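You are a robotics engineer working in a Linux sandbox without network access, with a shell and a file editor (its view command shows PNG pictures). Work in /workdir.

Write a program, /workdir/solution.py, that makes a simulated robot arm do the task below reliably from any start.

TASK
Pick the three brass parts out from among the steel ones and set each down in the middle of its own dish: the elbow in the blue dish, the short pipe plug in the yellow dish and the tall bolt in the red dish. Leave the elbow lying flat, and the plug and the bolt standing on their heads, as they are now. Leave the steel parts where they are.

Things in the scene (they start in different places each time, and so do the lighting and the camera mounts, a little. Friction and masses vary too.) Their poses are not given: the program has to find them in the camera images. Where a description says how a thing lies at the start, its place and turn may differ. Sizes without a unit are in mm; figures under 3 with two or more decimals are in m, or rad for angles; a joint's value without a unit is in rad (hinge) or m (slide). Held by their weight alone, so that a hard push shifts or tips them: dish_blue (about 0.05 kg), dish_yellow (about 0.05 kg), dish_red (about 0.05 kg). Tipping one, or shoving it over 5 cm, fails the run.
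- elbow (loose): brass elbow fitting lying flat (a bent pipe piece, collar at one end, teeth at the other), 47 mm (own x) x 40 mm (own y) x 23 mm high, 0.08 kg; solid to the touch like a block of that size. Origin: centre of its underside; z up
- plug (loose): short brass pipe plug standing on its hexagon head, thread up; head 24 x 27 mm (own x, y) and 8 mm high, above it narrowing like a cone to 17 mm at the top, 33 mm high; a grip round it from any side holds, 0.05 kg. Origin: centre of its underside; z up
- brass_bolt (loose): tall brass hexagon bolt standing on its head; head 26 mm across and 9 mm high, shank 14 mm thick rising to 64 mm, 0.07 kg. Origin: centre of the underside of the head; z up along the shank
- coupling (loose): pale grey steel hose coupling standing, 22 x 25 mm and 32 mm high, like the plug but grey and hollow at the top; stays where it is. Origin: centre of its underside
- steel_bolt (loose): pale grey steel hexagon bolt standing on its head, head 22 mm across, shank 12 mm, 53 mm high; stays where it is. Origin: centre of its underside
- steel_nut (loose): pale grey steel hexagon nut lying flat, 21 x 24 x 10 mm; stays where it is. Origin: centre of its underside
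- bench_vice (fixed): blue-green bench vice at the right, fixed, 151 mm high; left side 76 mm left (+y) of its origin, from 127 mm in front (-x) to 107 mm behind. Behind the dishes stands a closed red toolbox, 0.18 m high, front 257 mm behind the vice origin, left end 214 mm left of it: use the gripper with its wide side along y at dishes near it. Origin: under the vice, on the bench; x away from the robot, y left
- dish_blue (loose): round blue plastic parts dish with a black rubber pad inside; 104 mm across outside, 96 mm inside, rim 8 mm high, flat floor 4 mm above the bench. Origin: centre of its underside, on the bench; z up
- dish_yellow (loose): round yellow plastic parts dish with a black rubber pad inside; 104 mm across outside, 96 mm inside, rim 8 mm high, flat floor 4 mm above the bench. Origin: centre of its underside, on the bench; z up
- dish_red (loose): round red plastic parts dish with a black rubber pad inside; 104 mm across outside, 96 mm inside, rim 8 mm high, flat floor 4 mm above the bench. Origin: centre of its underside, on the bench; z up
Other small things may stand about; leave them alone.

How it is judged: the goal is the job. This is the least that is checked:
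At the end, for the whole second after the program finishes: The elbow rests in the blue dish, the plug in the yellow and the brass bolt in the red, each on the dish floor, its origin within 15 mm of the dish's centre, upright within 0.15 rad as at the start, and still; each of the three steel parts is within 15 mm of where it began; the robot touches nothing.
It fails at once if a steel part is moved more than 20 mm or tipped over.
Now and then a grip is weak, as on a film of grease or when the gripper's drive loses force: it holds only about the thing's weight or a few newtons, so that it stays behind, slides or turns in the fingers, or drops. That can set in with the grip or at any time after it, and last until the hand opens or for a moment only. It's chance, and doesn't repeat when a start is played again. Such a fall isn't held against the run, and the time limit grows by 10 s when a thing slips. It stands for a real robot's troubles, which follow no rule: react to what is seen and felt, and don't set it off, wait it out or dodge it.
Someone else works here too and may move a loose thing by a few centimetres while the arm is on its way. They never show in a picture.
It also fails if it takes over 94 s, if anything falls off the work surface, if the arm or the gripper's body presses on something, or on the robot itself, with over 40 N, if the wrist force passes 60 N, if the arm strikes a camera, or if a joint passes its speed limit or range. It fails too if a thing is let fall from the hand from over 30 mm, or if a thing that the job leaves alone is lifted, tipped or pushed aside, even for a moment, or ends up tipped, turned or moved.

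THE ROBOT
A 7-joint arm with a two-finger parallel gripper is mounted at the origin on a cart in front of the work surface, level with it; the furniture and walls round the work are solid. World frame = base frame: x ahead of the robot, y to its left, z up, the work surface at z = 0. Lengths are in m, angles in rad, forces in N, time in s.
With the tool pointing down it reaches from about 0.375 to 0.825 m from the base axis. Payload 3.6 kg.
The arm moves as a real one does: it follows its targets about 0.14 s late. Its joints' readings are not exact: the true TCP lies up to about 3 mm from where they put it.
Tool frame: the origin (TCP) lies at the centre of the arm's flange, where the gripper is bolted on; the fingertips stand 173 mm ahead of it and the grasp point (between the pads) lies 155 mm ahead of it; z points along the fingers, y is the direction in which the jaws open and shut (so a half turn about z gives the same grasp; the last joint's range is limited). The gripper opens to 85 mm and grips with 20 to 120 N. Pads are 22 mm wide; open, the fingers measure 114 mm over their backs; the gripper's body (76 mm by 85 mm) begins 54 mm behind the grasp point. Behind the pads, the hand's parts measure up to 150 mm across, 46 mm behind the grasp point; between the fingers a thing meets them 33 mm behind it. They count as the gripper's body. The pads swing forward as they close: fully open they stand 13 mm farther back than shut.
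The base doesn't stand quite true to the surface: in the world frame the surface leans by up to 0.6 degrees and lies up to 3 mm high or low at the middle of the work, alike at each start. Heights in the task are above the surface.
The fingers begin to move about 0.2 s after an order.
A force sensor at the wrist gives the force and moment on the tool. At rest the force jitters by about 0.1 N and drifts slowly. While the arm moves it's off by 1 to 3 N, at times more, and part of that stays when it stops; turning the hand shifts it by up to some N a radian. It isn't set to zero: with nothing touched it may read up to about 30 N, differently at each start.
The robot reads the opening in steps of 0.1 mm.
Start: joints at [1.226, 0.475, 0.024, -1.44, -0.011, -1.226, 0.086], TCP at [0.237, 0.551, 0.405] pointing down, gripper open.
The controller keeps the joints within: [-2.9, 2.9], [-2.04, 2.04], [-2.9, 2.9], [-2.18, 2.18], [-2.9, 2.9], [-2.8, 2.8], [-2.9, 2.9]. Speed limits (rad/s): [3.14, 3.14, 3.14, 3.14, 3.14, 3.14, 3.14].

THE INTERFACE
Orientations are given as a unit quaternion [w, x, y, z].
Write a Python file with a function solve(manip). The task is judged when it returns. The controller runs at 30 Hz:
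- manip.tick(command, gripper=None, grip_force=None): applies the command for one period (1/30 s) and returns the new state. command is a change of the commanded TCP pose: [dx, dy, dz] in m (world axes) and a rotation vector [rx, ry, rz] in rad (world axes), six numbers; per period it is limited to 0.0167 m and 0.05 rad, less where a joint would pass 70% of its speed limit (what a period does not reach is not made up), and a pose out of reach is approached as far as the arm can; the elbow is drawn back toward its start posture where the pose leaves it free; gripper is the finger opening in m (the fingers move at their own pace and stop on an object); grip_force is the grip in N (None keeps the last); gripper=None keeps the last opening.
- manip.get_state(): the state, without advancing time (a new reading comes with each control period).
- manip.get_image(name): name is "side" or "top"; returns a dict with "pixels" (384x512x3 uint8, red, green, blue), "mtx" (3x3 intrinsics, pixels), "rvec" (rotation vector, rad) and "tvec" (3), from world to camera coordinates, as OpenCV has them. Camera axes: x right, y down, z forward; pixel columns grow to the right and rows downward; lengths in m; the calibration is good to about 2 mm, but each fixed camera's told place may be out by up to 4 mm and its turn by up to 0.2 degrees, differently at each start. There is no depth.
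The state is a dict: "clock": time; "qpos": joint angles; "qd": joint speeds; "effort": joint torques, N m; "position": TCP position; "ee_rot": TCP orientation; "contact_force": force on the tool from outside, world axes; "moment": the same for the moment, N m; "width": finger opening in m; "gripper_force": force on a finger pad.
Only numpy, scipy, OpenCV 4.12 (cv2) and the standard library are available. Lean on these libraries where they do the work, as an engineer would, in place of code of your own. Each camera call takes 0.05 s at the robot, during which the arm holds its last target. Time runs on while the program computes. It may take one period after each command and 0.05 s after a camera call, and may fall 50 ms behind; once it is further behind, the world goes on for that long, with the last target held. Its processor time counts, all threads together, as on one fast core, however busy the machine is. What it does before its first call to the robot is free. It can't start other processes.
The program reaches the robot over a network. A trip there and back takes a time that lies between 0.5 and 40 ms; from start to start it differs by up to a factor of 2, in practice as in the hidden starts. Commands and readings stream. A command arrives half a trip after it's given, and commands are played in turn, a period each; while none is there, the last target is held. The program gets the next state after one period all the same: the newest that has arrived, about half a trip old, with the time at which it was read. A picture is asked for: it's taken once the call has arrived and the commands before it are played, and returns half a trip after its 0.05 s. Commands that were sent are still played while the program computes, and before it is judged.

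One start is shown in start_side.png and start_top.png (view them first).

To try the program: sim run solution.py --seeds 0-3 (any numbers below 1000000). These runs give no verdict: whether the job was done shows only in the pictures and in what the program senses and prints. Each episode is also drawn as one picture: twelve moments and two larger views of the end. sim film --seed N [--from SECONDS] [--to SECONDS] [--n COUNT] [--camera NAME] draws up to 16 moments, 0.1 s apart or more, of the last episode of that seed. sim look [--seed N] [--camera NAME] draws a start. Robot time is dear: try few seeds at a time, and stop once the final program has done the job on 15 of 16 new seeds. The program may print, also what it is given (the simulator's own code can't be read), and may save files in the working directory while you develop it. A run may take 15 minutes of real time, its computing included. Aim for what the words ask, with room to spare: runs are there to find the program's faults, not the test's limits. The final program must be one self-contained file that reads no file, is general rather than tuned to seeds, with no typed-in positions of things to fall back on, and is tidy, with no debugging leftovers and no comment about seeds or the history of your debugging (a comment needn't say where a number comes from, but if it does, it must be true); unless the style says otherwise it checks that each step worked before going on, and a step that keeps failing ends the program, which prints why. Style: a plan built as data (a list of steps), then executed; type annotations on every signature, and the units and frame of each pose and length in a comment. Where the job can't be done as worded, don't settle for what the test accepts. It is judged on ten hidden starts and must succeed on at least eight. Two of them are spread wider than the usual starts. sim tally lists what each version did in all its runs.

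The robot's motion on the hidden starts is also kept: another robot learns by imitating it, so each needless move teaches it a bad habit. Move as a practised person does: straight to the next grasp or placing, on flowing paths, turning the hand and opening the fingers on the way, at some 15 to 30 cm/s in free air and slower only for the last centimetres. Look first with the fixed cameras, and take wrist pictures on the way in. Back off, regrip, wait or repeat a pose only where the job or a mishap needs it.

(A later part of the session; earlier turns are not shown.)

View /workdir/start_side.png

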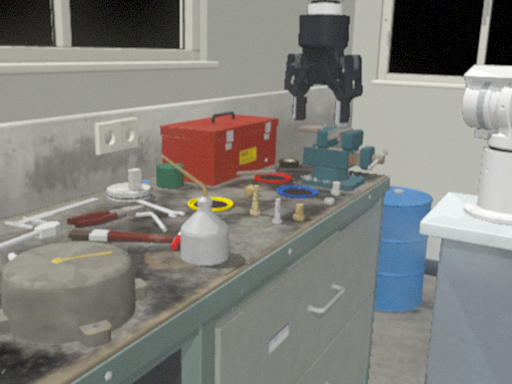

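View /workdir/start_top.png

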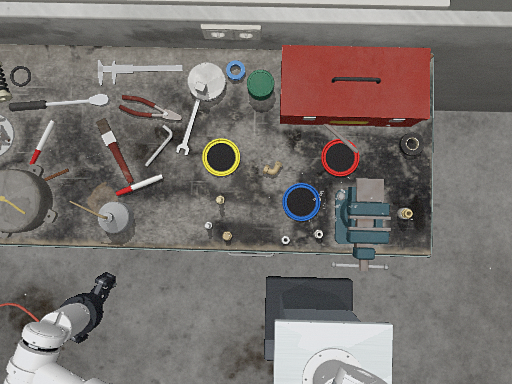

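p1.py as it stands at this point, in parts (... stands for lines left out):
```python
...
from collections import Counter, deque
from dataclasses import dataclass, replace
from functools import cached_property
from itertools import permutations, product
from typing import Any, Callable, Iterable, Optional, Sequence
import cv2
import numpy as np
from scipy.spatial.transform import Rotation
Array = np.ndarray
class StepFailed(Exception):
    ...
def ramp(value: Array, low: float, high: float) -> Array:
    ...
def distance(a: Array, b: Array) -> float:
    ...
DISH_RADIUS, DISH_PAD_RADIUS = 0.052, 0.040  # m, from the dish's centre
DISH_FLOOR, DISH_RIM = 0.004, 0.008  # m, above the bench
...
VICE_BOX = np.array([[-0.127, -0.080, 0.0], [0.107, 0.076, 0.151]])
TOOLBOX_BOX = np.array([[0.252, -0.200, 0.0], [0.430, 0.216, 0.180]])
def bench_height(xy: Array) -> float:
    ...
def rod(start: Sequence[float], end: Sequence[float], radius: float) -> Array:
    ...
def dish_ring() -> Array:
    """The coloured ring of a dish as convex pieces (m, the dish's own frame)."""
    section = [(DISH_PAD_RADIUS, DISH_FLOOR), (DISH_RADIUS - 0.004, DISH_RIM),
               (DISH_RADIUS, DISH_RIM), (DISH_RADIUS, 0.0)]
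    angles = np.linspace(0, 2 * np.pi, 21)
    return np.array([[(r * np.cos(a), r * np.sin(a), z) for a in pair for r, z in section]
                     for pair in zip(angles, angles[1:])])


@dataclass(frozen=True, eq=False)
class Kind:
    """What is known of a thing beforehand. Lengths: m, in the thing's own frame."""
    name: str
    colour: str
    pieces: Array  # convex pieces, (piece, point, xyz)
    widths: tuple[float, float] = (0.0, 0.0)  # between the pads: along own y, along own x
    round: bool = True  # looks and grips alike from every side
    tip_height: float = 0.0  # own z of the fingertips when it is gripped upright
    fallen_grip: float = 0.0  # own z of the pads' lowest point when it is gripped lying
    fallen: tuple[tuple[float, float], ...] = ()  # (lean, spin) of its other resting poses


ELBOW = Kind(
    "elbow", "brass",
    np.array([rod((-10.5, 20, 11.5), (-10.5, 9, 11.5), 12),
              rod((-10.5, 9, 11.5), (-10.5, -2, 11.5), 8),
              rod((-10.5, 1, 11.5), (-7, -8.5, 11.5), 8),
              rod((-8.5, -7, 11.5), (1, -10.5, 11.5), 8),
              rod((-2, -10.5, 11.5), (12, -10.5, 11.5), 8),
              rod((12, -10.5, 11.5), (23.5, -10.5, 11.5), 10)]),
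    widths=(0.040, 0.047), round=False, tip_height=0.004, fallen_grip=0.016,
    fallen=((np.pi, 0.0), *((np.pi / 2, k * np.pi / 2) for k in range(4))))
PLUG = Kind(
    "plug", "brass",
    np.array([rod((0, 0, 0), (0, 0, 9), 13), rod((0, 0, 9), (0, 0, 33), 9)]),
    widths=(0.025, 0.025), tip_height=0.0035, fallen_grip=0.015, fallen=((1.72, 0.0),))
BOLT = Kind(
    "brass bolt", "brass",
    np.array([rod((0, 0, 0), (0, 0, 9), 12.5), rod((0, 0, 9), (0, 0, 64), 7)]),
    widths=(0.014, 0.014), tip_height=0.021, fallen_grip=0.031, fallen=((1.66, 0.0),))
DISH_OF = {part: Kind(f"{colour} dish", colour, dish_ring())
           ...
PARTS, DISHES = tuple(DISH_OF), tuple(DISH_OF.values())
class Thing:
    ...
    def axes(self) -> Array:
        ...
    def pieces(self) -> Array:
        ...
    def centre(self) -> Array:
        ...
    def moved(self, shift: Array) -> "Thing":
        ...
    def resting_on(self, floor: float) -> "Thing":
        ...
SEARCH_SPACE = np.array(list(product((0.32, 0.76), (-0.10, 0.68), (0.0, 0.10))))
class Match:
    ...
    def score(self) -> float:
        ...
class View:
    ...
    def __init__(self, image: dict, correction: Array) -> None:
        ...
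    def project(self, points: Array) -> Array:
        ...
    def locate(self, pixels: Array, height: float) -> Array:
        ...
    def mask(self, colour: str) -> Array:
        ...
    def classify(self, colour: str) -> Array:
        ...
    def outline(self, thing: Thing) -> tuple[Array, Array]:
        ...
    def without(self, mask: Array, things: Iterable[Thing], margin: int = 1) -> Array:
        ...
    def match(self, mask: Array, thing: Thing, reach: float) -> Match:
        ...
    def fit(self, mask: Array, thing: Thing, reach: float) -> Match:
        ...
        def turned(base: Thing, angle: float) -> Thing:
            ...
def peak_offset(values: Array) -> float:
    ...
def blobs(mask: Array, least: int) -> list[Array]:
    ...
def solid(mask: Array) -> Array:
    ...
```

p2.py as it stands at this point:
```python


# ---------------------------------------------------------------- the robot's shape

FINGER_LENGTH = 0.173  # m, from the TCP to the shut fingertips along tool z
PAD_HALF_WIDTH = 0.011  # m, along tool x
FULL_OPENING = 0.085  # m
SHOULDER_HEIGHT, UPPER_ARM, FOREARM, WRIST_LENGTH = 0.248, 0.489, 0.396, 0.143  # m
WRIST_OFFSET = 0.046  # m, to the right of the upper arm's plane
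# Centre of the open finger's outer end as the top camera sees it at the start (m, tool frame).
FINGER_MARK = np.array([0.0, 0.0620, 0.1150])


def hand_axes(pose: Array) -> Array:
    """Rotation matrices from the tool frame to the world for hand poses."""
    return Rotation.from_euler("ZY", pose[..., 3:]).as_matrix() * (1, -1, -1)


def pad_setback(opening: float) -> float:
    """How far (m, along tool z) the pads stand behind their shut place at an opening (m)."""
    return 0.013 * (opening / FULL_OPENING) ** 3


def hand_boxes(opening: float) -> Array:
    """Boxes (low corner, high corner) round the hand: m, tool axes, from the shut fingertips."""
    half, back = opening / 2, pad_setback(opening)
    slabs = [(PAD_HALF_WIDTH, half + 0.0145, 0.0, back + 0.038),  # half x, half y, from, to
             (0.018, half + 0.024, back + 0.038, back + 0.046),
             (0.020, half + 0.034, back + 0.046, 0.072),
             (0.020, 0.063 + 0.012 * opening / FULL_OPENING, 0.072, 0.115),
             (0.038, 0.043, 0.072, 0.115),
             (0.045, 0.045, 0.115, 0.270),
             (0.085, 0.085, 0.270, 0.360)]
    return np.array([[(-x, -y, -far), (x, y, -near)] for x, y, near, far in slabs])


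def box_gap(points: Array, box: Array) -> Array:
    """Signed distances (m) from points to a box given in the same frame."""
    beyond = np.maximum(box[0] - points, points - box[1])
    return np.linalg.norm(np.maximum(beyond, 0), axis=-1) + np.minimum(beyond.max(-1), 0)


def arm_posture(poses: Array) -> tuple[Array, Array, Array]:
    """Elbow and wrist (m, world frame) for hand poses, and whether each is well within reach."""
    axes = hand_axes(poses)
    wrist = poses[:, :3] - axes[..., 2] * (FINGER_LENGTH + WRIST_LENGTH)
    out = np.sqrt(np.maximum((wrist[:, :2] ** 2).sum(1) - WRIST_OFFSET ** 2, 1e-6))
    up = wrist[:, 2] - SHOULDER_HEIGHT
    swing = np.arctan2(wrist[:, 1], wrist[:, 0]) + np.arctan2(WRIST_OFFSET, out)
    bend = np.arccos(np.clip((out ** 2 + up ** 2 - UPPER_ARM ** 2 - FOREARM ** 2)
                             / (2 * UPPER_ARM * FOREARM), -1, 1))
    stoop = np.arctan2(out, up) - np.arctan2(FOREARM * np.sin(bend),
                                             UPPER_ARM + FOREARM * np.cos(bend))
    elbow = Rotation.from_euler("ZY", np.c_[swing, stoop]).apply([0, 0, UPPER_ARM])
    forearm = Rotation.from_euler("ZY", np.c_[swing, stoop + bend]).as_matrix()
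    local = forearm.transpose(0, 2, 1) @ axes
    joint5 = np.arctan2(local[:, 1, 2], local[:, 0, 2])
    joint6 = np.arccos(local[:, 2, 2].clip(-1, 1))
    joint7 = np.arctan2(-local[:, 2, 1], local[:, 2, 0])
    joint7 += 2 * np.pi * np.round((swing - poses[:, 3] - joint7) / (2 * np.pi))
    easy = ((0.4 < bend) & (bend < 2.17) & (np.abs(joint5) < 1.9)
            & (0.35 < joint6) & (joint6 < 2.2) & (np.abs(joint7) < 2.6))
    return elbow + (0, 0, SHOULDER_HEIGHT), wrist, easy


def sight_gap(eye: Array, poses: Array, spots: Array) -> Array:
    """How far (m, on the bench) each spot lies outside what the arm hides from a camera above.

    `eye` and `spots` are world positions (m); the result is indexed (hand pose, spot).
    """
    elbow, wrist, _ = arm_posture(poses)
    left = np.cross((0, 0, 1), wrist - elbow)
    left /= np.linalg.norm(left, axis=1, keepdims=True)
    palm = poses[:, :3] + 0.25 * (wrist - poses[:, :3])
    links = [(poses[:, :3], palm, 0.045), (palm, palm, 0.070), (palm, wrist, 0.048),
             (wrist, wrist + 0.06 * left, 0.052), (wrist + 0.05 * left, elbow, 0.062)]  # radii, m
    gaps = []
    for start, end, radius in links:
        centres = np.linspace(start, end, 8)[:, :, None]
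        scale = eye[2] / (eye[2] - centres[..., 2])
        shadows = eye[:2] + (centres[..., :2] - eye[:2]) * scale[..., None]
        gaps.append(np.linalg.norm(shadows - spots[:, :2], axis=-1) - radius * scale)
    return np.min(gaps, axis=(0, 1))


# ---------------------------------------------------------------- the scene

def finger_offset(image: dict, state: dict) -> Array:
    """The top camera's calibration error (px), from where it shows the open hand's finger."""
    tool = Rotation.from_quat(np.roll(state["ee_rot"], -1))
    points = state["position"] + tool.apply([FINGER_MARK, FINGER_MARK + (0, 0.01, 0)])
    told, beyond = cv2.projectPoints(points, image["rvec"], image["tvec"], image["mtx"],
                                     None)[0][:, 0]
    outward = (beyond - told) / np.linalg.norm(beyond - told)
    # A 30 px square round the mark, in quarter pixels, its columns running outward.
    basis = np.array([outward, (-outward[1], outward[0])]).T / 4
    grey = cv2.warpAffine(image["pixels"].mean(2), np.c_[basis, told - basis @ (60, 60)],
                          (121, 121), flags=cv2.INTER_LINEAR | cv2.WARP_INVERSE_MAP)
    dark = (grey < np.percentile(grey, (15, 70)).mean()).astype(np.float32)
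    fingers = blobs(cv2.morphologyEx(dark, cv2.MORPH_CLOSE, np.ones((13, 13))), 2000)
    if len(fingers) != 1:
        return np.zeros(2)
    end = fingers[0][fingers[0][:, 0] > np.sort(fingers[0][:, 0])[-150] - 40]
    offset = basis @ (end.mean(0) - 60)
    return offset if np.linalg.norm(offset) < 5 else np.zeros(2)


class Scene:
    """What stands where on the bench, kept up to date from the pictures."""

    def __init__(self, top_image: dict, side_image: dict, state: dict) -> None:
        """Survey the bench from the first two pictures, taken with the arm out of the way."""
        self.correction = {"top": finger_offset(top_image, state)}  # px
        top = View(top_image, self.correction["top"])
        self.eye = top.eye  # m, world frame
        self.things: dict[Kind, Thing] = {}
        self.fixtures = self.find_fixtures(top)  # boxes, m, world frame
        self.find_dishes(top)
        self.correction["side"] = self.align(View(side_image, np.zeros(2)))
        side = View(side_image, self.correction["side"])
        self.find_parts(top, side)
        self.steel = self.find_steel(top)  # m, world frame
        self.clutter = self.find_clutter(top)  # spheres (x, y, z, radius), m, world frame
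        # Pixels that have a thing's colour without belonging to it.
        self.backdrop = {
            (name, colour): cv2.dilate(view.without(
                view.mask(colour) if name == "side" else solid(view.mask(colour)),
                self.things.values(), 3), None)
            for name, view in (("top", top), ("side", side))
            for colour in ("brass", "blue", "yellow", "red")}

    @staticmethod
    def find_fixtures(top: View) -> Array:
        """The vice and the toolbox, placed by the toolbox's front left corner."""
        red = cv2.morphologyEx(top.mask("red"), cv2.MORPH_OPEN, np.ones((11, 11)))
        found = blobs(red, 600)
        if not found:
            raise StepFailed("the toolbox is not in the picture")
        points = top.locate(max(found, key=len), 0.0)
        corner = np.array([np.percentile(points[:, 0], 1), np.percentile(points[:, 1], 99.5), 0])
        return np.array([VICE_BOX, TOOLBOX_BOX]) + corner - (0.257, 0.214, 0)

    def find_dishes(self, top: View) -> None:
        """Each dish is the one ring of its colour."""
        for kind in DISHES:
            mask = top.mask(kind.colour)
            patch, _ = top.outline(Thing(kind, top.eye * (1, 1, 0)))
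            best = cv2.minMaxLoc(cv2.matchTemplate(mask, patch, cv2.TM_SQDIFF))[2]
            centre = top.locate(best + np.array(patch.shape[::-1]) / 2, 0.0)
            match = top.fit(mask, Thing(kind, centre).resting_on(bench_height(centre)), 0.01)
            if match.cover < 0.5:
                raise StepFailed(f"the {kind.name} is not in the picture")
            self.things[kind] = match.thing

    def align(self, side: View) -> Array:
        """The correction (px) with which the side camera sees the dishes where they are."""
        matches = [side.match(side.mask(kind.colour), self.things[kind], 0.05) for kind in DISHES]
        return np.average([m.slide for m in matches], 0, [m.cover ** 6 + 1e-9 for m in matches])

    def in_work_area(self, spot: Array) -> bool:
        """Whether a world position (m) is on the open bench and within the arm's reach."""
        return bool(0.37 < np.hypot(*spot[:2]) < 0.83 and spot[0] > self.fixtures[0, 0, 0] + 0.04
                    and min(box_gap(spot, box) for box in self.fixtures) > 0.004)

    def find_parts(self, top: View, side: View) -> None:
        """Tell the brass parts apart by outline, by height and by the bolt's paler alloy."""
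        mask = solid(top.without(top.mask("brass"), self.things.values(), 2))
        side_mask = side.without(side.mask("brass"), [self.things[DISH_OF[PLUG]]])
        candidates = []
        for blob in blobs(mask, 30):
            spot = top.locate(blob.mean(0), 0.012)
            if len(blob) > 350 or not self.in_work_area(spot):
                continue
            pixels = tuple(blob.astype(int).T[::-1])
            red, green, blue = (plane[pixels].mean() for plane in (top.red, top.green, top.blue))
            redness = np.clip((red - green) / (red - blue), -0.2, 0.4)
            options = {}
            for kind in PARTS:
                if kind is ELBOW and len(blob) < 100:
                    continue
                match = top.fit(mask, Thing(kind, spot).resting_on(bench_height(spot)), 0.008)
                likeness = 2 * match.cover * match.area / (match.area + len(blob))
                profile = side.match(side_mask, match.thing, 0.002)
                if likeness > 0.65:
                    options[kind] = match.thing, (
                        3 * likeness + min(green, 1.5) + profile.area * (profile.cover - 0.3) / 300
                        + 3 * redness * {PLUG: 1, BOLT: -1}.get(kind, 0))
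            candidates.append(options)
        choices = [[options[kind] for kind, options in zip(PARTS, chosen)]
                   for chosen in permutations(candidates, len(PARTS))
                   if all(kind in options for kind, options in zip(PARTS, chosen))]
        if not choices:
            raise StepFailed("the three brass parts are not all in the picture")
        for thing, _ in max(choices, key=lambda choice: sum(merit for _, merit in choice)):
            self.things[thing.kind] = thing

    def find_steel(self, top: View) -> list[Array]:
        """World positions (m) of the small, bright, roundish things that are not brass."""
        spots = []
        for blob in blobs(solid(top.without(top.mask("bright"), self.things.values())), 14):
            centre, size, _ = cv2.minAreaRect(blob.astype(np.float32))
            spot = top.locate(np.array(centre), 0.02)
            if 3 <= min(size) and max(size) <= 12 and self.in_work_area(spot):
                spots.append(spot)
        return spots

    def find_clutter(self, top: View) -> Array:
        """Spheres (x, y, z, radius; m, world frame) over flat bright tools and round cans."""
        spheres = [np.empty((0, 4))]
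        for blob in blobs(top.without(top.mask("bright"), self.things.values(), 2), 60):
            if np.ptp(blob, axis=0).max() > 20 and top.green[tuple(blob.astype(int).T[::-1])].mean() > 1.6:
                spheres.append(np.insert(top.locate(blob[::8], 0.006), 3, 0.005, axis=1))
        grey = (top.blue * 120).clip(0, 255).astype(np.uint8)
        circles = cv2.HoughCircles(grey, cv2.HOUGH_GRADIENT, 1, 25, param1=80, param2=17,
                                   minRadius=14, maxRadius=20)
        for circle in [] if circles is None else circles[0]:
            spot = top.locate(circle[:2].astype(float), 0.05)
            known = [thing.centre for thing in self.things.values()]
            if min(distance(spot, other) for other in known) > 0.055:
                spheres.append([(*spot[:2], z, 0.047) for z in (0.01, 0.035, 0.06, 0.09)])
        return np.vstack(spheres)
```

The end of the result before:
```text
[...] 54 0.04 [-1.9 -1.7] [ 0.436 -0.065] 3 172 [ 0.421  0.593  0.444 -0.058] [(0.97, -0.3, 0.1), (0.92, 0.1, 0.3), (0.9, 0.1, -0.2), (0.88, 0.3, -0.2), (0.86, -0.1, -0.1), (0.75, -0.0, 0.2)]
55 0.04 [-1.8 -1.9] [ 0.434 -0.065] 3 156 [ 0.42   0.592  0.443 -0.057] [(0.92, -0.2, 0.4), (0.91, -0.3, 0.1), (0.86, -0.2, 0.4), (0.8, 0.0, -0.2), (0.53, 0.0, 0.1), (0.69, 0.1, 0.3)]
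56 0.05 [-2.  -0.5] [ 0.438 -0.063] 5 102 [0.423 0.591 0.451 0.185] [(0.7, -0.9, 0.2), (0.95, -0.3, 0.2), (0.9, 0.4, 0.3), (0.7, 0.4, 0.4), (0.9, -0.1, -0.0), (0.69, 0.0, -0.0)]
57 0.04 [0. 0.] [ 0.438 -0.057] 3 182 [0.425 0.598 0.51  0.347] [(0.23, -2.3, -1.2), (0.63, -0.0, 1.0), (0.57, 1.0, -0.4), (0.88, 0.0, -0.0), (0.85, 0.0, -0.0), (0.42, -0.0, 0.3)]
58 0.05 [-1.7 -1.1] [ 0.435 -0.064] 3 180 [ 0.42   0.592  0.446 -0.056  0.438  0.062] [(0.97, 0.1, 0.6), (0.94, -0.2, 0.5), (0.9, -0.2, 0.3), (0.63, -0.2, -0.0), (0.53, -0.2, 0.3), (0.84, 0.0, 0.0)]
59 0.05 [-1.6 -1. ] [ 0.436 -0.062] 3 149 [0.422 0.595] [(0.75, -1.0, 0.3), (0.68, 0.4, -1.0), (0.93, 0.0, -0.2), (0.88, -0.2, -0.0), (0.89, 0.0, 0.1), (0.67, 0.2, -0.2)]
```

```bash
cd /workdir; python3 - <<'E'
s=open('p1.py').read()
s=s.replace("own z of the pads' lowest point when it is gripped lying","own z of the pads' nearest corner when it is gripped lying")
s=s.replace("fallen_grip=0.016","fallen_grip=0.002").replace("fallen_grip=0.015","fallen_grip=0.001").replace("fallen_grip=0.031","fallen_grip=0.015")
open('p1.py','w').write(s)
s=open('p2.py').read()
s=s[:s.index("    def find_clutter")]+'''    def find_clutter(self, top: View) -> Array:
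        """Spheres (x, y, z, radius; m, world frame) over flat bright tools and round cans."""
        spheres = [np.empty((0, 4))]
        tools = top.without(top.mask("bright") * (top.green > 1.55), self.things.values(), 2)
        for blob in blobs(tools, 60):
            if np.ptp(blob, axis=0).max() > 20:
                spheres.append(np.insert(top.locate(blob[::8], 0.005), 3, 0.005, axis=1))
        circles = cv2.HoughCircles((top.blue * 120).clip(0, 255).astype(np.uint8),
                                   cv2.HOUGH_GRADIENT, 1, 25, param1=80, param2=17,
                                   minRadius=14, maxRadius=20)
        rows, columns = np.indices(top.blue.shape)
        for column, row, _ in [] if circles is None else circles[0]:
            inside = np.hypot(columns - column, rows - row) < 13
            if np.median((top.blue - top.red)[inside]) > 0.1 and np.median(top.red[inside]) > 0.8:
                x, y, _ = top.locate(np.array([column, row], float), 0.05)
                spheres.append([(x, y, z, 0.047) for z in (0.01, 0.035, 0.06, 0.09)])
        return np.vstack(spheres)

    def floor_at(self, spot: Array) -> float:
        """World z (m) of what a part at this world position (m) rests on."""
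        in_dish = any(distance(spot, self.things[dish].origin) < DISH_RADIUS for dish in DISHES)
        return bench_height(spot) + DISH_FLOOR * in_dish

    def mask_for(self, kind: Kind, camera: str, view: View) -> Array:
        """The pixels of the thing's colour that nothing else accounts for."""
        mask = view.mask(kind.colour)
        if kind in PARTS:
            mask = view.without(mask, [thing for other, thing in self.things.items()
                                       if other is not kind and other not in self.lost
                                       and other.colour in ("brass", "yellow")])
            mask = solid(mask) if camera == "top" else mask
        return mask * (1 - self.backdrop[camera, kind.colour])

    def track(self, top: View, hand: Array, held: Optional[Kind]) -> None:
        """Follow whatever was moved, as far as the arm at hand pose `hand` leaves it in sight."""
        def in_sight(spot: Array, margin: float) -> bool:
            return bool(sight_gap(self.eye, hand[None], spot[None])[0, 0] > margin)

        for kind in DISHES:
            match = top.match(self.mask_for(kind, "top", top), self.things[kind], 0.08)
            if match.cover > 0.8 or match.cover > max(0.3, match.cover_before + 0.15):
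                self.things[kind] = match.thing
        for kind in PARTS:
            part = self.things[kind]
            if kind is held or kind in self.lost or not in_sight(part.centre, 0.02):
                continue
            mask = self.mask_for(kind, "top", top)
            match = top.match(mask, part, 0.005)
            if match.cover < GOOD_COVER or np.abs(match.slide).max() > 1.5:
                match = top.fit(mask, part, 0.07)
            if match.cover > FAIR_COVER and in_sight(match.thing.centre, 0.015):
                self.things[kind] = match.thing.resting_on(self.floor_at(match.thing.centre))
            else:
                self.lost.add(kind)
        seen = [spot for spot in self.find_steel(top) if in_sight(spot, 0.025)]
        self.steel += [spot for spot in seen
                       if all(distance(spot, known) > 0.006 for known in self.steel)]

    def check_from_side(self, side: View, kind: Kind) -> None:
        """Notice whether a thing that the arm hides from above has been moved."""
        thing = self.things[kind]
        match = side.match(self.mask_for(kind, "side", side), thing, 0.07)
        if (match.cover > max(0.35, match.cover_before + 0.08)
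                and distance(match.thing.origin, thing.origin) > 0.011):
            self.things[kind] = match.thing
            if kind in PARTS:
                self.lost.add(kind)

    def find_again(self, kind: Kind, top: View, side: View) -> None:
        """Look all over the bench for a lost part, which may have fallen over."""
        mask, side_mask = self.mask_for(kind, "top", top), self.mask_for(kind, "side", side)
        found = []
        for blob in blobs(mask, 30):
            spot = top.locate(blob.mean(0), 0.012)
            if len(blob) > 400 or not self.in_work_area(spot):
                continue
            for lean, spin in ((0.0, 0.0), *kind.fallen):
                guess = Thing(kind, spot, 0.0, lean, spin)
                guess = guess.moved(spot - guess.centre).resting_on(self.floor_at(spot))
                match = top.fit(mask, guess, 0.02)
                likeness = 2 * match.cover * match.area / (match.area + len(blob))
                if likeness > 0.65:
                    profile = side.match(side_mask, match.thing, 0.002)
                    merit = (match.score + 0.5 * profile.area * (profile.cover - 0.4)
                             - 8 * bool(lean) - 200 * distance(spot, self.things[kind].centre))
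                    found.append((merit, match.thing))
        if found:
            self.things[kind] = max(found, key=lambda entry: entry[0])[1]
            self.lost.discard(kind)

    def is_done(self, kind: Kind) -> bool:
        """Whether the part stands upright in the middle of its dish."""
        part, dish = self.things[kind], self.things[DISH_OF[kind]]
        return (kind not in self.lost and not part.lean
                and distance(part.origin, dish.origin) < CENTRED)

    def obstacles(self, ignored: Sequence[Kind] = ()) -> "Obstacles":
        """Everything that the hand has to keep clear of, but for the `ignored` parts."""
        spheres = [self.clutter]
        for x, y, _ in self.steel:
            spheres.append([(x, y, z, radius) for z, radius in STEEL_SPHERES])
        for kind, thing in self.things.items():
            if kind in DISHES:
                spheres.append(np.insert(thing.pieces[:, 1] - (0, 0, 0.004), 3, 0.004, axis=1))
            elif kind not in ignored:
                for ends in thing.pieces.reshape(len(thing.pieces), 2, -1, 3):
                    radius = np.linalg.norm(ends[0, 0] - ends[0].mean(0))
                    spheres.append(np.insert(np.linspace(*ends.mean(1), 4), 3, radius, axis=1))
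        for box in self.fixtures:
            corners = np.array(list(product(*box.T)))
            for a, b in ((0, 1), (2, 3), (4, 5), (6, 7), (1, 3), (3, 7), (7, 5), (5, 1)):
                count = int(np.linalg.norm(corners[a] - corners[b]) / 0.015) + 2
                spheres.append(np.insert(np.linspace(corners[a], corners[b], count), 3, 0, axis=1))
        return Obstacles(np.vstack(spheres), self.fixtures)


@dataclass(frozen=True)
class Obstacles:
    """Solid things round the hand (m, world frame)."""
    spheres: Array  # (x, y, z, radius)
    boxes: Array  # (low corner, high corner)

    def clearance(self, poses: Array, hand: Array) -> Array:
        """The room (m, at most AMPLE_ROOM) round the `hand` boxes (m, tool axes) at each pose."""
        axes = hand_axes(poses)
        local = np.abs((self.spheres[:, :3] - poses[:, None, :3]) @ axes - hand.mean((0, 1)) * 0)
        local = (self.spheres[:, :3] - poses[:, None, :3]) @ axes
        slack = (self.spheres[:, 3] + AMPLE_ROOM)[:, None]
        near = ((local > hand[:, 0].min(0) - slack) & (local < hand[:, 1].max(0) + slack)).all(-1)
        pose_index, sphere_index = np.nonzero(near)
        gaps = np.min([box_gap(local[near], box) for box in hand], axis=0)
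        room = np.full(len(poses), AMPLE_ROOM)
        np.minimum.at(room, pose_index, gaps - self.spheres[sphere_index, 3])
        corners = np.array([corner for box in hand for corner in product(*box.T)])
        corners = corners @ axes.transpose(0, 2, 1) + poses[:, None, :3]
        return np.min([room, *(box_gap(corners, box).min(1) for box in self.boxes)], axis=0)
'''
s=s.replace("        local = np.abs((self.spheres[:, :3] - poses[:, None, :3]) @ axes - hand.mean((0, 1)) * 0)\n","")
s=s.replace('''the scene

def finger''','''the scene

GOOD_COVER, FAIR_COVER = 0.85, 0.7  # shares of a part's outline that show as brass
CENTRED = 0.009  # m, from a dish's centre: a part seen farther out is set down again
AMPLE_ROOM = 0.025  # m, round the hand
STEEL_SPHERES = ((0.006, 0.013), (0.020, 0.013), (0.032, 0.010), (0.047, 0.008))  # z, radius; m


def finger''')
s=s.replace('''Thing] = {}
''','''Thing] = {}
        self.lost: set[Kind] = set()  # parts that are only roughly where `things` has them
''')
open('p2.py','w').write(s)
E
cat > p3.py <<'E'


# ---------------------------------------------------------------- choosing grasps and placings

@dataclass(frozen=True, eq=False)
class Grasp:
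    """A way of holding a part."""
    part: Thing
    pose: Array  # hand pose
    width: float  # m, of the part between the pads
    opening: float  # m, of the fingers before and after the grip
    final_lean: float = 0.0  # rad, of the part when it is set down

    def boxes(self) -> Array:
        """Boxes round the shut hand and the part in it (m, tool axes, from the fingertips)."""
        points = (self.part.pieces.reshape(-1, 3) - self.pose[:3]) @ hand_axes(self.pose)
        return np.vstack([hand_boxes(self.width), [(points.min(0), points.max(0))]])

    def set_down(self, spot: Array) -> "Grasp":
        """The same hold with the part at its final lean, resting on `spot` (m, world frame)."""
        part = replace(self.part, lean=self.final_lean)
        part = part.moved(spot - part.centre).resting_on(spot[2])
        tip = part.origin + part.axes @ self.part.axes.T @ (self.pose[:3] - self.part.origin)
        roll = (part.lean - self.part.lean) * np.sign(np.cos(self.pose[3] - part.heading))
        return replace(self, part=part, pose=np.r_[tip, self.pose[3], self.pose[4] + roll])

    def turned_poses(self, angles: Array) -> Array:
        """Hand poses after turns (rad) about the vertical through the part's centre."""
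        arms = Rotation.from_euler("z", angles[:, None]).apply(self.pose[:3] - self.part.centre)
        return np.c_[self.part.centre + arms, self.pose[3] + angles,
                     np.full(len(angles), self.pose[4])]

    def turned(self, angle: float) -> "Grasp":
        """The same hold turned by `angle` (rad) about the vertical through the part's centre."""
        part = replace(self.part, heading=self.part.heading + angle)
        return replace(self, part=part.moved(self.part.centre - part.centre),
                       pose=self.turned_poses(np.array([angle]))[0])


TURNS = np.arange(-24, 25) * np.pi / 12  # rad, tried between picking up and setting down
SPARE_OPENINGS = ((0.032, 0.0), (0.018, 1.0))  # m beyond the part's width, and their cost


def holds(part: Thing, floor: float) -> list[Grasp]:
    """The ways to grip a part resting at world z = `floor` (m), with no spare opening yet.

    A fallen part is gripped with the hand tilted, so that tilting it the other way turns the
    part up by a quarter, or else from straight above, to lay it where there is room for that.
    """
    kind, found = part.kind, []
    if not part.lean:
        count = 24 if kind.round else 4
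        for k in range(count):
            yaw = part.heading + part.spin + 2 * np.pi * k / count
            pose = np.r_[part.origin + (0, 0, kind.tip_height), yaw, 0.0]
            found.append(Grasp(part, pose, kind.widths[k % 2], kind.widths[k % 2]))
        return found
    upside_down = part.lean > 2.5
    for quarter, tilt in product(range(4 if upside_down else 1), (0.62, 0.0)):
        same = replace(part, heading=part.heading + quarter * np.pi / 2,
                       spin=part.spin + quarter * np.pi / 2)
        final_lean = part.lean if not tilt else np.pi / 2 if upside_down else 0.0
        tip = same.centre.copy()
        tip[2] = floor + 0.0025 + PAD_HALF_WIDTH * np.sin(tilt)
        if not upside_down:
            up = same.axes[:, 2]
            wanted = kind.fallen_grip + PAD_HALF_WIDTH * np.sin(part.lean - tilt)
            tip[:2] += up[:2] * (wanted - (tip - same.origin) @ up) / (up[:2] @ up[:2])
        width = kind.widths[round(same.spin / (np.pi / 2)) % 2]
        for pose in (np.r_[tip, same.heading, tilt], np.r_[tip, same.heading + np.pi, -tilt]):
            found.append(Grasp(same, pose, width, width, final_lean))
    return found


def pose_costs(poses: Array, hand: Array, obstacles: Obstacles) -> Array:
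    """Cost of each hand pose, worth about that many rad of turning; infinite if impossible."""
    costs = np.full(len(poses), np.inf)
    easy = arm_posture(poses)[2] & arm_posture(poses + (0, 0, CRUISE_HEIGHT, 0, 0))[2]
    if easy.any():
        room = obstacles.clearance(poses[easy], hand)
        costs[easy] = np.where(room > -0.002, ((AMPLE_ROOM - room) / 0.011) ** 3, np.inf)
    return costs


def choose_grasp(scene: Scene, kind: Kind, yaw: float,
                 gone: Sequence[Kind] = ()) -> tuple[float, Grasp]:
    """The best grasp and its cost for a hand now at `yaw` (rad), the parts `gone` being away."""
    part, obstacles = scene.things[kind], scene.obstacles([kind, *gone])
    grasps = []
    for hold in holds(part, scene.floor_at(part.centre)):
        for lap in (-1, 0):
            pose = hold.pose.copy()
            pose[3] = yaw + (pose[3] - yaw) % (2 * np.pi) + 2 * np.pi * lap
            grasps.append(replace(hold, pose=pose))
    options = []
    for width, (spare, extra) in product({grasp.width for grasp in grasps}, SPARE_OPENINGS):
        group = [grasp for grasp in grasps if grasp.width == width]
        poses = np.array([grasp.pose for grasp in group])
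        costs = (extra + pose_costs(poses, hand_boxes(width + spare), obstacles)
                 + 0.6 * np.abs(poses[:, 3] - yaw) + 0.1 * poses[:, 3] ** 2
                 + [6.0 * (grasp.final_lean == part.lean != 0) for grasp in group])
        options.append((float(costs.min()), replace(group[costs.argmin()], opening=width + spare)))
    return min(options, key=lambda option: option[0])


def free_spots(scene: Scene, obstacles: Obstacles) -> list[Array]:
    """The roomiest places (m, world frame) on the bench among the things of the job."""
    known = np.array([thing.origin for thing in scene.things.values()] + scene.steel)
    low, high = known.min(0), known.max(0)
    grid = [np.array([x, y, bench_height(np.array([x, y]))])
            for x in np.arange(low[0] + 0.02, high[0] + 0.05, 0.03)
            for y in np.arange(low[1], high[1] + 0.05, 0.03)]
    spheres = obstacles.spheres
    rooms = [(np.min(np.linalg.norm(spheres[:, :2] - spot[:2], axis=1) - spheres[:, 3]), spot)
             for spot in grid if scene.in_work_area(spot)]
    return [spot for room, spot in sorted(rooms, key=lambda entry: -entry[0])[:16] if room > 0.035]


def choose_placing(scene: Scene, held: Grasp, hand: Array) -> Grasp:
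    """Where and how to set the held part down, coming from hand pose `hand`.

    That is the middle of its dish, unless a fallen part has to stop on the bench on its way.
    """
    kind = held.part.kind
    obstacles = scene.obstacles([kind])
    spots = [] if held.final_lean else [(scene.things[DISH_OF[kind]].origin + (0, 0, DISH_FLOOR), 0)]
    if held.part.lean:
        spots += [(spot, 5 + 4 * distance(spot, hand)) for spot in free_spots(scene, obstacles)]
    best_cost, best = np.inf, None
    for spot, extra in spots:
        placing = replace(held.set_down(spot), opening=held.width + RELEASE_OPENING)
        poses, boxes = placing.turned_poses(TURNS), hand_boxes(placing.opening)
        costs = extra + pose_costs(poses, boxes, obstacles) + 0.6 * np.abs(poses[:, 3] - hand[3])
        if held.final_lean:
            costs += np.min([pose_costs(hold.turned_poses(TURNS + lap), boxes, obstacles)
                             for hold in holds(placing.part, spot[2]) if hold.pose[4]
                             for lap in (-2 * np.pi, 0, 2 * np.pi)], axis=0)
        if costs.min() < best_cost:
            best_cost, best = costs.min(), placing.turned(TURNS[costs.argmin()])
    if best is None:
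        raise StepFailed(f"there is no room to set the {kind.name} down")
    return best


def choose_lookout(scene: Scene, hand: Array, opening: float, spots: Array, margin: float) -> Array:
    """The nearest hand pose that leaves `margin` (m) round the spots (m, world frame) in sight."""
    steps = np.arange(-0.39, 0.4, 0.03)
    poses = np.array([(hand[0] + x, hand[1] + y, LOOKOUT_HEIGHT, hand[3], 0.0)
                      for x, y in product(steps, steps)])
    poses[:, 3] = np.clip(poses[:, 3], *(np.arctan2(poses[:, 1], poses[:, 0]) + [[-2.2], [2.2]]))
    poses = poses[arm_posture(poses)[2] & (poses[:, 0] > 0.2) & (poses[:, 0] < 0.68)]
    hidden = (margin - sight_gap(scene.eye, poses, spots).min(1)).clip(0)
    costs = np.linalg.norm(poses[:, :2] - hand[:2], axis=1) + 30 * hidden
    cramped = scene.obstacles().clearance(poses, hand_boxes(opening)) < 0.02
    return poses[np.argmin(costs + 10 * cramped)]


# ---------------------------------------------------------------- paths

PERIOD = 1 / 30  # s
CRUISE_HEIGHT = 0.095  # m, world z of the lowest point of hand and load between places
LOOKOUT_HEIGHT = 0.125  # m, world z of the fingertips when the arm stands aside
RELEASE_OPENING = 0.024  # m, beyond the part's width
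SPEED, LANDING_SPEED, FEELING_SPEED = 0.28, 0.05, 0.012  # m/s
ACCELERATION = 0.9  # m/s^2
TURN_SPEED = 1.2  # rad/s
LANDING = 0.012  # m, before the end of a path


def arch(start: Array, goal: Array, height: float, bow: float) -> Array:
    """Closely spaced hand poses that rise to world z = `height` (m), cross over and come down.

    The crossing bows out to the left by `bow` (m); all corners are rounded.
    """
    span = goal[:2] - start[:2]
    length = max(float(np.linalg.norm(span)), 1e-6)
    height = min(height, max(start[2], goal[2]) + 2 * length)
    corners = [start[:3]]
    if start[2] < height - 0.02:
        corners.append(np.r_[start[:2], height])
    if bow:
        aside = bow * np.array([-span[1], span[0]]) / length
        corners.append(np.r_[start[:2] + span / 2 + aside, height])
    if goal[2] < height - 0.02:
        corners.append(np.r_[goal[:2], height])
    corners.append(goal[:3])
    points, t = [start[None, :3]], np.linspace(0, 1, 40)[:, None]
    for before, corner, after in zip(corners, corners[1:], corners[2:]):
        cuts = []
        for other in (before, after):
            share = 0.6 if other is corners[0] or other is corners[-1] else 0.5
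            cuts.append(corner + (other - corner)
                        * min(share, 0.09 / max(np.linalg.norm(other - corner), 1e-6)))
        points.append((1 - t) ** 2 * cuts[0] + 2 * t * (1 - t) * corner + t ** 2 * cuts[1])
    line = np.vstack([*points, goal[None, :3]])
    line = resample(line, path_length(line), np.linspace(0, path_length(line)[-1], 121))
    progress = path_length(line * (1, 1, 0.05)) + np.linspace(0, 1e-6, len(line))
    return np.c_[line, start[3:] + (progress / progress[-1])[:, None] * (goal[3:] - start[3:])]


def path_length(points: Array) -> Array:
    """The distance covered on reaching each point, in the points' own unit."""
    return np.r_[0, np.cumsum(np.linalg.norm(np.diff(points, axis=0), axis=1))]


def resample(points: Array, at: Array, wanted: Array) -> Array:
    """Interpolate points known at the values `at` to the values `wanted`."""
    return np.column_stack([np.interp(wanted, at, column) for column in points.T])


def route(start: Array, goal: Array, hand: Array, obstacles: Obstacles) -> Array:
    """The shortest arch between two hand poses that keeps the `hand` boxes clear."""
    lowest = CRUISE_HEIGHT + max(hand[:, 1, 2].max(), 0.0)
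    room_at_ends = obstacles.clearance(np.array([start, goal]), hand) - 0.003
    best_spare, best = -np.inf, None
    for rise, bow in ((0, 0), (0.025, 0), (0, 0.04), (0, -0.04), (0, 0.08), (0, -0.08),
                      (0.05, 0), (0.08, 0), (0.08, 0.08), (0.08, -0.08), (0.12, 0)):  # m
        path = arch(start, goal, lowest + rise, bow)
        probes = path[::4]
        needed = np.min([room + 0.25 * np.linalg.norm(probes[:, :2] - end[:2], axis=1)
                         for room, end in zip(room_at_ends, (start, goal))], axis=0).clip(max=0.015)
        spare = np.min(obstacles.clearance(probes, hand) - needed)
        spare = min(spare, 0.0) - 0.02 * np.mean(~arm_posture(probes[2:-2])[2])
        if spare > best_spare:
            best_spare, best = spare, path
        if spare >= 0:
            break
    if best_spare < -0.012:
        raise StepFailed("there is no clear path for the hand")
    return best


def schedule(path: Array, speed: float, landing: float) -> Array:
    """One hand pose per period along a path begun at `speed` (m/s), slow for `landing` (m)."""
    along = path_length(path[:, :3]) + np.linspace(0, 1e-5, len(path))
    steps = np.diff(along)
    tangents = np.gradient(path[:, :3], along, axis=0)
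    curvature = np.linalg.norm(np.gradient(tangents, along, axis=0), axis=1)
    turning = np.gradient(path_length(path[:, 3:] * (1, 1.5)), along)
    turning *= 1 + np.abs(path[:, 4])
    limit = np.minimum(np.sqrt(2 * ACCELERATION / (curvature + 1e-6)),
                       TURN_SPEED / (turning + 1e-6)).clip(max=SPEED)
    limit = np.where(along > along[-1] - landing, limit.clip(max=LANDING_SPEED), limit)
    limit[0], limit[-1] = min(limit[0], speed), min(limit[-1], FEELING_SPEED)
    for i in range(len(steps)):
        limit[i + 1] = min(limit[i + 1], np.sqrt(limit[i] ** 2 + 2 * ACCELERATION * steps[i]))
    for i in reversed(range(len(steps))):
        limit[i] = min(limit[i], np.sqrt(limit[i + 1] ** 2 + 2 * ACCELERATION * steps[i]))
    times = np.r_[0, np.cumsum(2 * steps / (limit[:-1] + limit[1:]))]
    return resample(path, times, np.linspace(0, times[-1], int(times[-1] / PERIOD) + 2)[1:])


# ---------------------------------------------------------------- the arm

GRIP_FORCE = 22.0  # N
BUMP_FORCE, TOUCH_FORCE = 9.0, 3.0  # N, changes within a third of a second
DROOP = 0.002  # m, world z: at the start the TCP hangs this far below its target


class Arm:
    """Commands the robot in hand poses and reports what it feels."""

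    def __init__(self, manip: Any) -> None:
        self.manip = manip
        self.state = manip.get_state()
        self.pose = np.zeros(5)  # the commanded hand pose
        self.pose = self.measured() + (0, 0, DROOP, 0, 0)
        self.speed = 0.0  # m/s, of the command
        self.opening = FULL_OPENING  # m, commanded
        self.forces = deque([self.state["contact_force"]], maxlen=10)  # N, world axes

    def measured(self) -> Array:
        """The hand pose according to the joints."""
        axes = Rotation.from_quat(np.roll(self.state["ee_rot"], -1)).as_matrix()
        yaw = np.arctan2(axes[0, 1], -axes[1, 1])
        yaw += 2 * np.pi * round((self.pose[3] - yaw) / (2 * np.pi))
        return np.r_[self.state["position"] + FINGER_LENGTH * axes[:, 2], yaw,
                     np.arctan2(-axes[2, 0], -axes[2, 2])]

    def push(self) -> Array:
        """The recent change of the force on the tool (N, world axes)."""
        return self.forces[-1] - self.forces[0]

    def step(self, pose: Array) -> None:
        """Command a hand pose for one period."""
        before, after = hand_axes(np.array([self.pose, pose]))
        shift = pose[:3] - self.pose[:3]
        command = np.r_[shift - FINGER_LENGTH * (after[:, 2] - before[:, 2]),
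                        Rotation.from_matrix(after @ before.T).as_rotvec()]
        self.state = self.manip.tick(command, gripper=self.opening, grip_force=GRIP_FORCE)
        self.pose, self.speed = pose, float(np.linalg.norm(shift)) / PERIOD
        self.forces.append(self.state["contact_force"])

    def give_way(self) -> None:
        """Take the target back to where the hand has been stopped, and let the force ebb."""
        start, stopped = self.pose, self.measured()
        count = int(np.linalg.norm(stopped[:3] - start[:3]) / 0.012) + 1
        for pose in np.linspace(start, stopped, count + 1)[1:]:
            self.step(pose)
        for _ in range(self.forces.maxlen):
            self.step(self.pose)

    def close(self) -> float:
        """Shut the fingers until they stop, and return their opening (m)."""
        self.opening = 0.0
        widths = [self.state["width"]]
        for _ in range(45):
            self.step(self.pose)
            widths.append(self.state["width"])
            pressing = self.state["gripper_force"] > 0 or widths[-1] < widths[0] - 0.003
            if pressing and len(widths) > 3 and widths[-3] - widths[-1] < 0.0003:
                break
        self.pose = self.measured()
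        return widths[-1]

    def release(self, opening: float) -> None:
        """Open the fingers toward `opening` (m), until they are free of the part."""
        self.opening = opening
        for _ in range(45):
            self.step(self.pose)
            if self.state["width"] > opening - RELEASE_OPENING * 0.7:
                self.forces = deque([self.forces[-1]], maxlen=self.forces.maxlen)
                return
        raise StepFailed("the fingers do not open")


# ---------------------------------------------------------------- the job

LAST_LOOK_HEIGHT = 0.075  # m, world z of the lowest point of hand and load
MOST_FAILURES = 5  # of the steps for one part


@dataclass(frozen=True)
class Step:
    """One entry of the plan: an action of `Job` and the part that it is done to."""
    action: str  # "pick", "place" or "inspect"
    part: Optional[Kind] = None


def make_plan(scene: Scene, hand: Array) -> list[Step]:
    """The steps for the parts not yet in their dishes, in the order that is least trouble."""
    parts = [kind for kind in PARTS if not scene.is_done(kind)]
    grasp_costs: dict[tuple[Kind, frozenset], float] = {}

    def trouble(order: Sequence[Kind]) -> float:
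        total, spot = 0.0, hand
        for index, kind in enumerate(order):
            origin = scene.things[kind].origin
            gone = frozenset(other for other in order[:index]
                             if distance(origin, scene.things[other].origin) < 0.11)
            if (kind, gone) not in grasp_costs:
                grasp_costs[kind, gone] = min(choose_grasp(scene, kind, hand[3], list(gone))[0], 50)
            total += distance(spot, origin) + 0.05 * grasp_costs[kind, gone]
            spot = scene.things[DISH_OF[kind]].origin
        return total

    order = min(permutations(parts), key=trouble)
    return [Step(action, kind) for kind in order for action in ("pick", "place")] + [Step("inspect")]


class Job:
    """The actions that the steps of the plan name. Each raises StepFailed if it did not work."""

    def __init__(self, manip: Any) -> None:
        self.manip = manip
        self.arm = Arm(manip)
        self.scene = Scene(manip.get_image("top"), manip.get_image("side"), self.arm.state)
        self.held: Optional[Grasp] = None

    def view(self, camera: str) -> View:
        """Take a picture."""
        return View(self.manip.get_image(camera), self.scene.correction[camera])

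    def look(self, camera: str, target: Optional[Kind] = None) -> None:
        """Update the scene: all that is in sight from the top, or the target from the side."""
        if camera == "side":
            self.scene.check_from_side(self.view("side"), target)
        else:
            hand = (self.arm.measured() + self.arm.pose) / 2
            self.scene.track(self.view("top"), hand, self.held and self.held.part.kind)

    def glances(self, poses: Array, target: Kind) -> dict[int, str]:
        """Before which poses to look, and with which camera, to see the target as late as can be."""
        hanging = self.held.boxes()[-1, 1, 2] if self.held else 0.0
        high = np.nonzero(poses[:, 2] - hanging > LAST_LOOK_HEIGHT)[0]
        if not len(high):
            return {}
        last = int(high[-1])
        spot = self.scene.things[target].centre
        gaps = sight_gap(self.scene.eye, poses[:last + 1], spot[None])[:, 0]
        clear = np.nonzero(gaps > (0.03 if target in PARTS else 0.0))[0]
        if len(clear) and clear[-1] >= last - 2:
            return {int(clear[-1]): "top"}
        return {last: "side", **({int(clear[-1]): "top"} if len(clear) and clear[-1] > 12 else {})}

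    def check_grip(self) -> None:
        """Fail if the part is no longer between the pads."""
        if self.held and self.arm.state["width"] < 0.55 * self.held.width:
            part, self.held = self.held.part, None
            fell_at = self.arm.measured()[:3]
            self.scene.things[part.kind] = part.moved((fell_at - part.centre) * (1, 1, 0))
            self.scene.lost.add(part.kind)
            raise StepFailed(f"the {part.kind.name} slipped out of the fingers")

    def travel(self, goal: Array, opening: float, target: Optional[Kind] = None) -> str:
        """Move to a hand pose, setting the fingers to `opening` (m) once they are in free air.

        Returns "arrived", "touched" (stopped by contact) or "changed" (a picture on the way
        showed that the `target` thing, or something near the goal, is not where it was).
        """
        arm, scene = self.arm, self.scene
        hand = self.held.boxes() if self.held else hand_boxes(max(opening, arm.opening))
        if not self.held and arm.pose[2] > LAST_LOOK_HEIGHT:
            hand = hand_boxes(opening)
        ignored = [self.held.part.kind if self.held else target, *scene.lost]
        obstacles = scene.obstacles(ignored)
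        poses = schedule(route(arm.pose, goal, hand, obstacles), arm.speed,
                         LANDING if target else 0.0)
        glances = self.glances(poses, target) if target else {}
        aimed_at, room = scene.things.get(target), obstacles.clearance(goal[None], hand)[0]
        for index, pose in enumerate(poses):
            if index in glances:
                self.look(glances[index], target)
                if (target in scene.lost
                        or np.abs(scene.things[target].pieces - aimed_at.pieces).max() > 0.003
                        or scene.obstacles(ignored).clearance(goal[None], hand)[0]
                        < min(room - 0.003, 0.012)):
                    return "changed"
            if arm.measured()[2] > LAST_LOOK_HEIGHT - 0.01 or pose[2] < arm.pose[2]:
                arm.opening = opening
            rising = pose[2] > arm.pose[2]
            arm.step(pose)
            self.check_grip()
            if not rising and np.linalg.norm(arm.push()) > BUMP_FORCE:
                arm.give_way()
                return "touched"
        return "arrived"

    def stand_aside(self, spots: Array, margin: float) -> None:
        """Uncover `margin` (m) round the spots (m, world frame), then look for what is lost."""
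        arm, scene = self.arm, self.scene
        opening = max(arm.opening, 0.045)
        lookout = choose_lookout(scene, arm.pose, opening, spots, margin)
        if self.travel(lookout, opening) != "arrived":
            raise StepFailed("the hand met something on its way aside")
        for _ in range(3):
            arm.step(arm.pose)
        top = self.view("top")
        scene.track(top, arm.pose, None)
        if scene.lost:
            side = self.view("side")
            for kind in PARTS:
                if kind in scene.lost:
                    scene.find_again(kind, top, side)

    def search(self, kind: Kind) -> None:
        """Find a lost part, uncovering more of the bench if the first look misses it."""
        for margin in (0.07, 0.2):  # m
            self.stand_aside(self.scene.things[kind].centre[None], margin)
            if kind not in self.scene.lost:
                return
        raise StepFailed(f"the {kind.name} is nowhere to be seen")

    def pick(self, kind: Kind) -> None:
        """Grip a part, and check by the fingers' opening that it is held as intended."""
        arm, scene = self.arm, self.scene
        for _ in range(MOST_FAILURES):
            if kind in scene.lost:
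                self.search(kind)
            if scene.is_done(kind):
                return
            cost, grasp = choose_grasp(scene, kind, arm.pose[3])
            if np.isinf(cost):
                scene.lost.add(kind)
                raise StepFailed(f"the fingers cannot get at the {kind.name}")
            outcome = self.travel(grasp.pose, grasp.opening, kind)
            if outcome != "changed":
                break
        if outcome != "arrived":
            scene.lost.add(kind)
            raise StepFailed(f"the hand did not get down to the {kind.name}: {outcome}")
        width = arm.close()
        if not -0.007 < width - grasp.width < 0.005:
            arm.release(min(max(grasp.opening, width + RELEASE_OPENING), FULL_OPENING))
            scene.lost.add(kind)
            raise StepFailed(f"the fingers shut to {width * 1000:.0f} mm at the {kind.name}")
        jaw = hand_axes(arm.pose)[:, 1] * (1, 1, 0)
        centred = grasp.part.moved(jaw * (jaw @ (arm.pose[:3] - grasp.part.centre)))
        self.held = replace(grasp, part=centred, pose=arm.pose, width=width)

    def place(self, kind: Kind) -> None:
        """Carry the held part to its place, feel for the floor, and let go."""
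        arm, scene = self.arm, self.scene
        if not self.held:
            return
        for attempt in range(MOST_FAILURES):
            placing = choose_placing(scene, self.held, arm.pose)
            watched = DISH_OF[kind] if attempt < MOST_FAILURES - 1 else None
            outcome = self.travel(placing.pose + (0, 0, 0.0005, 0, 0), 0.0, watched)
            if outcome != "changed":
                break
        landed = outcome == "touched"
        while not landed and arm.pose[2] > placing.pose[2] - 0.008:
            arm.step(arm.pose - (0, 0, FEELING_SPEED * PERIOD, 0, 0))
            self.check_grip()
            landed = arm.push()[2] > TOUCH_FORCE
        error = arm.measured()[:3] - placing.pose[:3]
        arm.release(placing.opening)
        self.held, scene.things[kind] = None, placing.part
        if placing.pose[4] ** 2 > 0.01 or placing.final_lean or np.linalg.norm(error) > 0.005:
            scene.lost.add(kind)
            self.search(kind)
        if not scene.is_done(kind):
            raise StepFailed(f"the {kind.name} is not yet upright in the middle of its dish")

    def inspect(self, _: None) -> None:
        """Withdraw from the dishes and check that every part stands in the middle of its own."""
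        scene = self.scene
        self.stand_aside(np.array([scene.things[dish].origin for dish in DISHES]), 0.04)
        wrong = [kind.name for kind in PARTS if not scene.is_done(kind)]
        if wrong:
            raise StepFailed(f"not upright in the middle of its dish: {', '.join(wrong)}")


def solve(manip: Any) -> None:
    """Survey the bench, make the plan and work through it, planning anew after a mishap."""
    cv2.setNumThreads(1)
    try:
        job = Job(manip)
    except StepFailed as failure:
        print(f"Cannot start: {failure}.")
        return
    actions: dict[str, Callable[[Any], None]] = {
        "pick": job.pick, "place": job.place, "inspect": job.inspect}
    failures: Counter = Counter()
    plan = make_plan(job.scene, job.arm.pose)
    while plan:
        step = plan.pop(0)
        try:
            actions[step.action](step.part)
        except StepFailed as failure:
            print(f"Step '{step.action}' failed: {failure}.")
            failures[step.part] += 1
            if failures[step.part] >= MOST_FAILURES:
                print("Giving up: it keeps failing.")
                return
            plan = [step, *plan] if job.held else make_plan(job.scene, job.arm.pose)
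    print("Done: the three brass parts stand in the middle of their dishes.")
E
cat > hook.py <<'E'

# ---- development harness (not part of the solution)
import pickle as _pk, time as _t, os as _os, traceback as _tb
_solve=solve
class _Rec:
    def __init__(s,m): s.m=m; s.log=[]; s.pics=[]; s.job=None; s.fault=None
    def get_state(s): return s.m.get_state()
    def tick(s,c,gripper=None,grip_force=None):
        if s.fault: gripper=s.fault(s,gripper)
        st=s.m.tick(c,gripper,grip_force); s.log.append((st,np.array(c),gripper)); return st
    def get_image(s,n):
        im=s.m.get_image(n); s.pics.append((n,s.now(),im)); return im
    def now(s): return s.log[-1][0]['clock'] if s.log else 0
def _f(t): return '%s(%.0f,%.0f,%.0f h%.2f l%.2f s%.1f)'%(t.kind.name,*(t.origin*1e3),t.heading,t.lean,t.spin)
def _prelude(r): pass
def solve(m):
    r=_Rec(m); s0=m.get_state(); np.set_printoptions(precision=3,suppress=True,linewidth=200)
    def wrap(cls,name,fn):
        o=getattr(cls,name); setattr(cls,name,lambda *a,**k:fn(o,*a,**k))
    def init(o,j,m): o(j,m); r.job=j; r.steel0=list(j.scene.steel); print('corr',j.scene.correction,'steel',len(j.scene.steel),*map(_f,[j.scene.things[k] for k in PARTS]))
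    def upd(o,sc,*a):
        b=dict(sc.things); l=set(sc.lost); n=len(sc.steel); o(sc,*a)
        for k,t in sc.things.items():
            if np.abs(t.pieces-b[k].pieces).max()>.003: print('  %.2f'%r.now(),o.__name__,_f(b[k]),'->',_f(t))
        if l!=sc.lost: print('  %.2f'%r.now(),o.__name__,'lost:',[k.name for k in sc.lost])
        if n!=len(sc.steel): print('  %.2f new steel'%r.now(),sc.steel[n:])
    def trav(o,j,g,op,t=None,*a):
        t0=r.now(); x=o(j,g,op,t,*a); print('%.2f-%.2f'%(t0,r.now()),t and t.name,g,'%.3f'%op,x); return x
    def close(o,a,*k):
        p=a.pose; w=o(a,*k); print('  closed %.1f F %.1f err'%(w*1e3,a.state['gripper_force']),((a.pose-p)[:3]*1e3).round(1)); return w
    wrap(Job,'__init__',init); wrap(Job,'travel',trav); wrap(Arm,'close',close)
    for n in('track','check_from_side','find_again'): wrap(Scene,n,upd)
    _prelude(r)
    try: _solve(r)
    except Exception: print(_tb.format_exc())
    finally:
        k='%d_%d'%(_t.time(),_os.getpid()); print('rec',k)
        if r.job:
            sc=r.job.scene; print('OFFSETS mm',[round(1e3*distance(sc.things[p].origin,sc.things[d].origin),1) for p,d in DISH_OF.items()])
        _pk.dump((s0,r.log,r.pics),open('data/r_%s.pkl'%k,'wb'))
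E
cat p1.py p2.py p3.py > solution.py; mkdir -p old; mv p1.py p2.py p3.py t1.py t2.py old/
cat > mark.py <<'E'
from solution import *
import pickle,glob
seen={}
for f in sorted(glob.glob('data/g_*')):
    d=pickle.load(open(f,'rb')); seen[tuple(d['top'][0]['tvec'])]=(d['top'][0],d['side'][0],d['state'])
for f in sorted(glob.glob('data/r_*')):
    s,_,p=pickle.load(open(f,'rb')); seen[tuple(p[0][2]['tvec'])]=(p[0][2],p[1][2],s)
M=[];V=[];C=[]
for t,s,st in seen.values():
    o=finger_offset(t,st); v=View(t,np.zeros(2)); R=Rotation.from_quat(np.roll(st['ee_rot'],-1)); P=st['position']+R.apply(FINGER_MARK)
    M.append(R.inv().apply(v.locate(v.project(P)+o,P[2])-st['position'])); sc=Scene(t,s,st); C.append(np.r_[o,sc.correction['side']])
    V.append(np.r_[Scene.find_fixtures(v)[0,1,:2],sc.fixtures[0,1,:2]])
print(len(M),'mark',np.mean(M,0).round(4),np.std(M,0).round(4),'vice corner scatter raw/corrected',(np.std(V,0)*1e3).round(1),np.mean(V,0).round(4),'corr',np.mean(C,0).round(2),np.std(C,0).round(2))
E
python3 mark.py
```

```text
4 mark [0.0031 0.06   0.115 ] [0.0023 0.0023 0.    ] vice corner scatter raw/corrected [2.5 2.8 1.1 0.8] [0.5442 0.0193 0.545  0.0146] corr [-1.69  0.32 -0.37  0.76] [1.08 1.09 1.38 1.84]
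```

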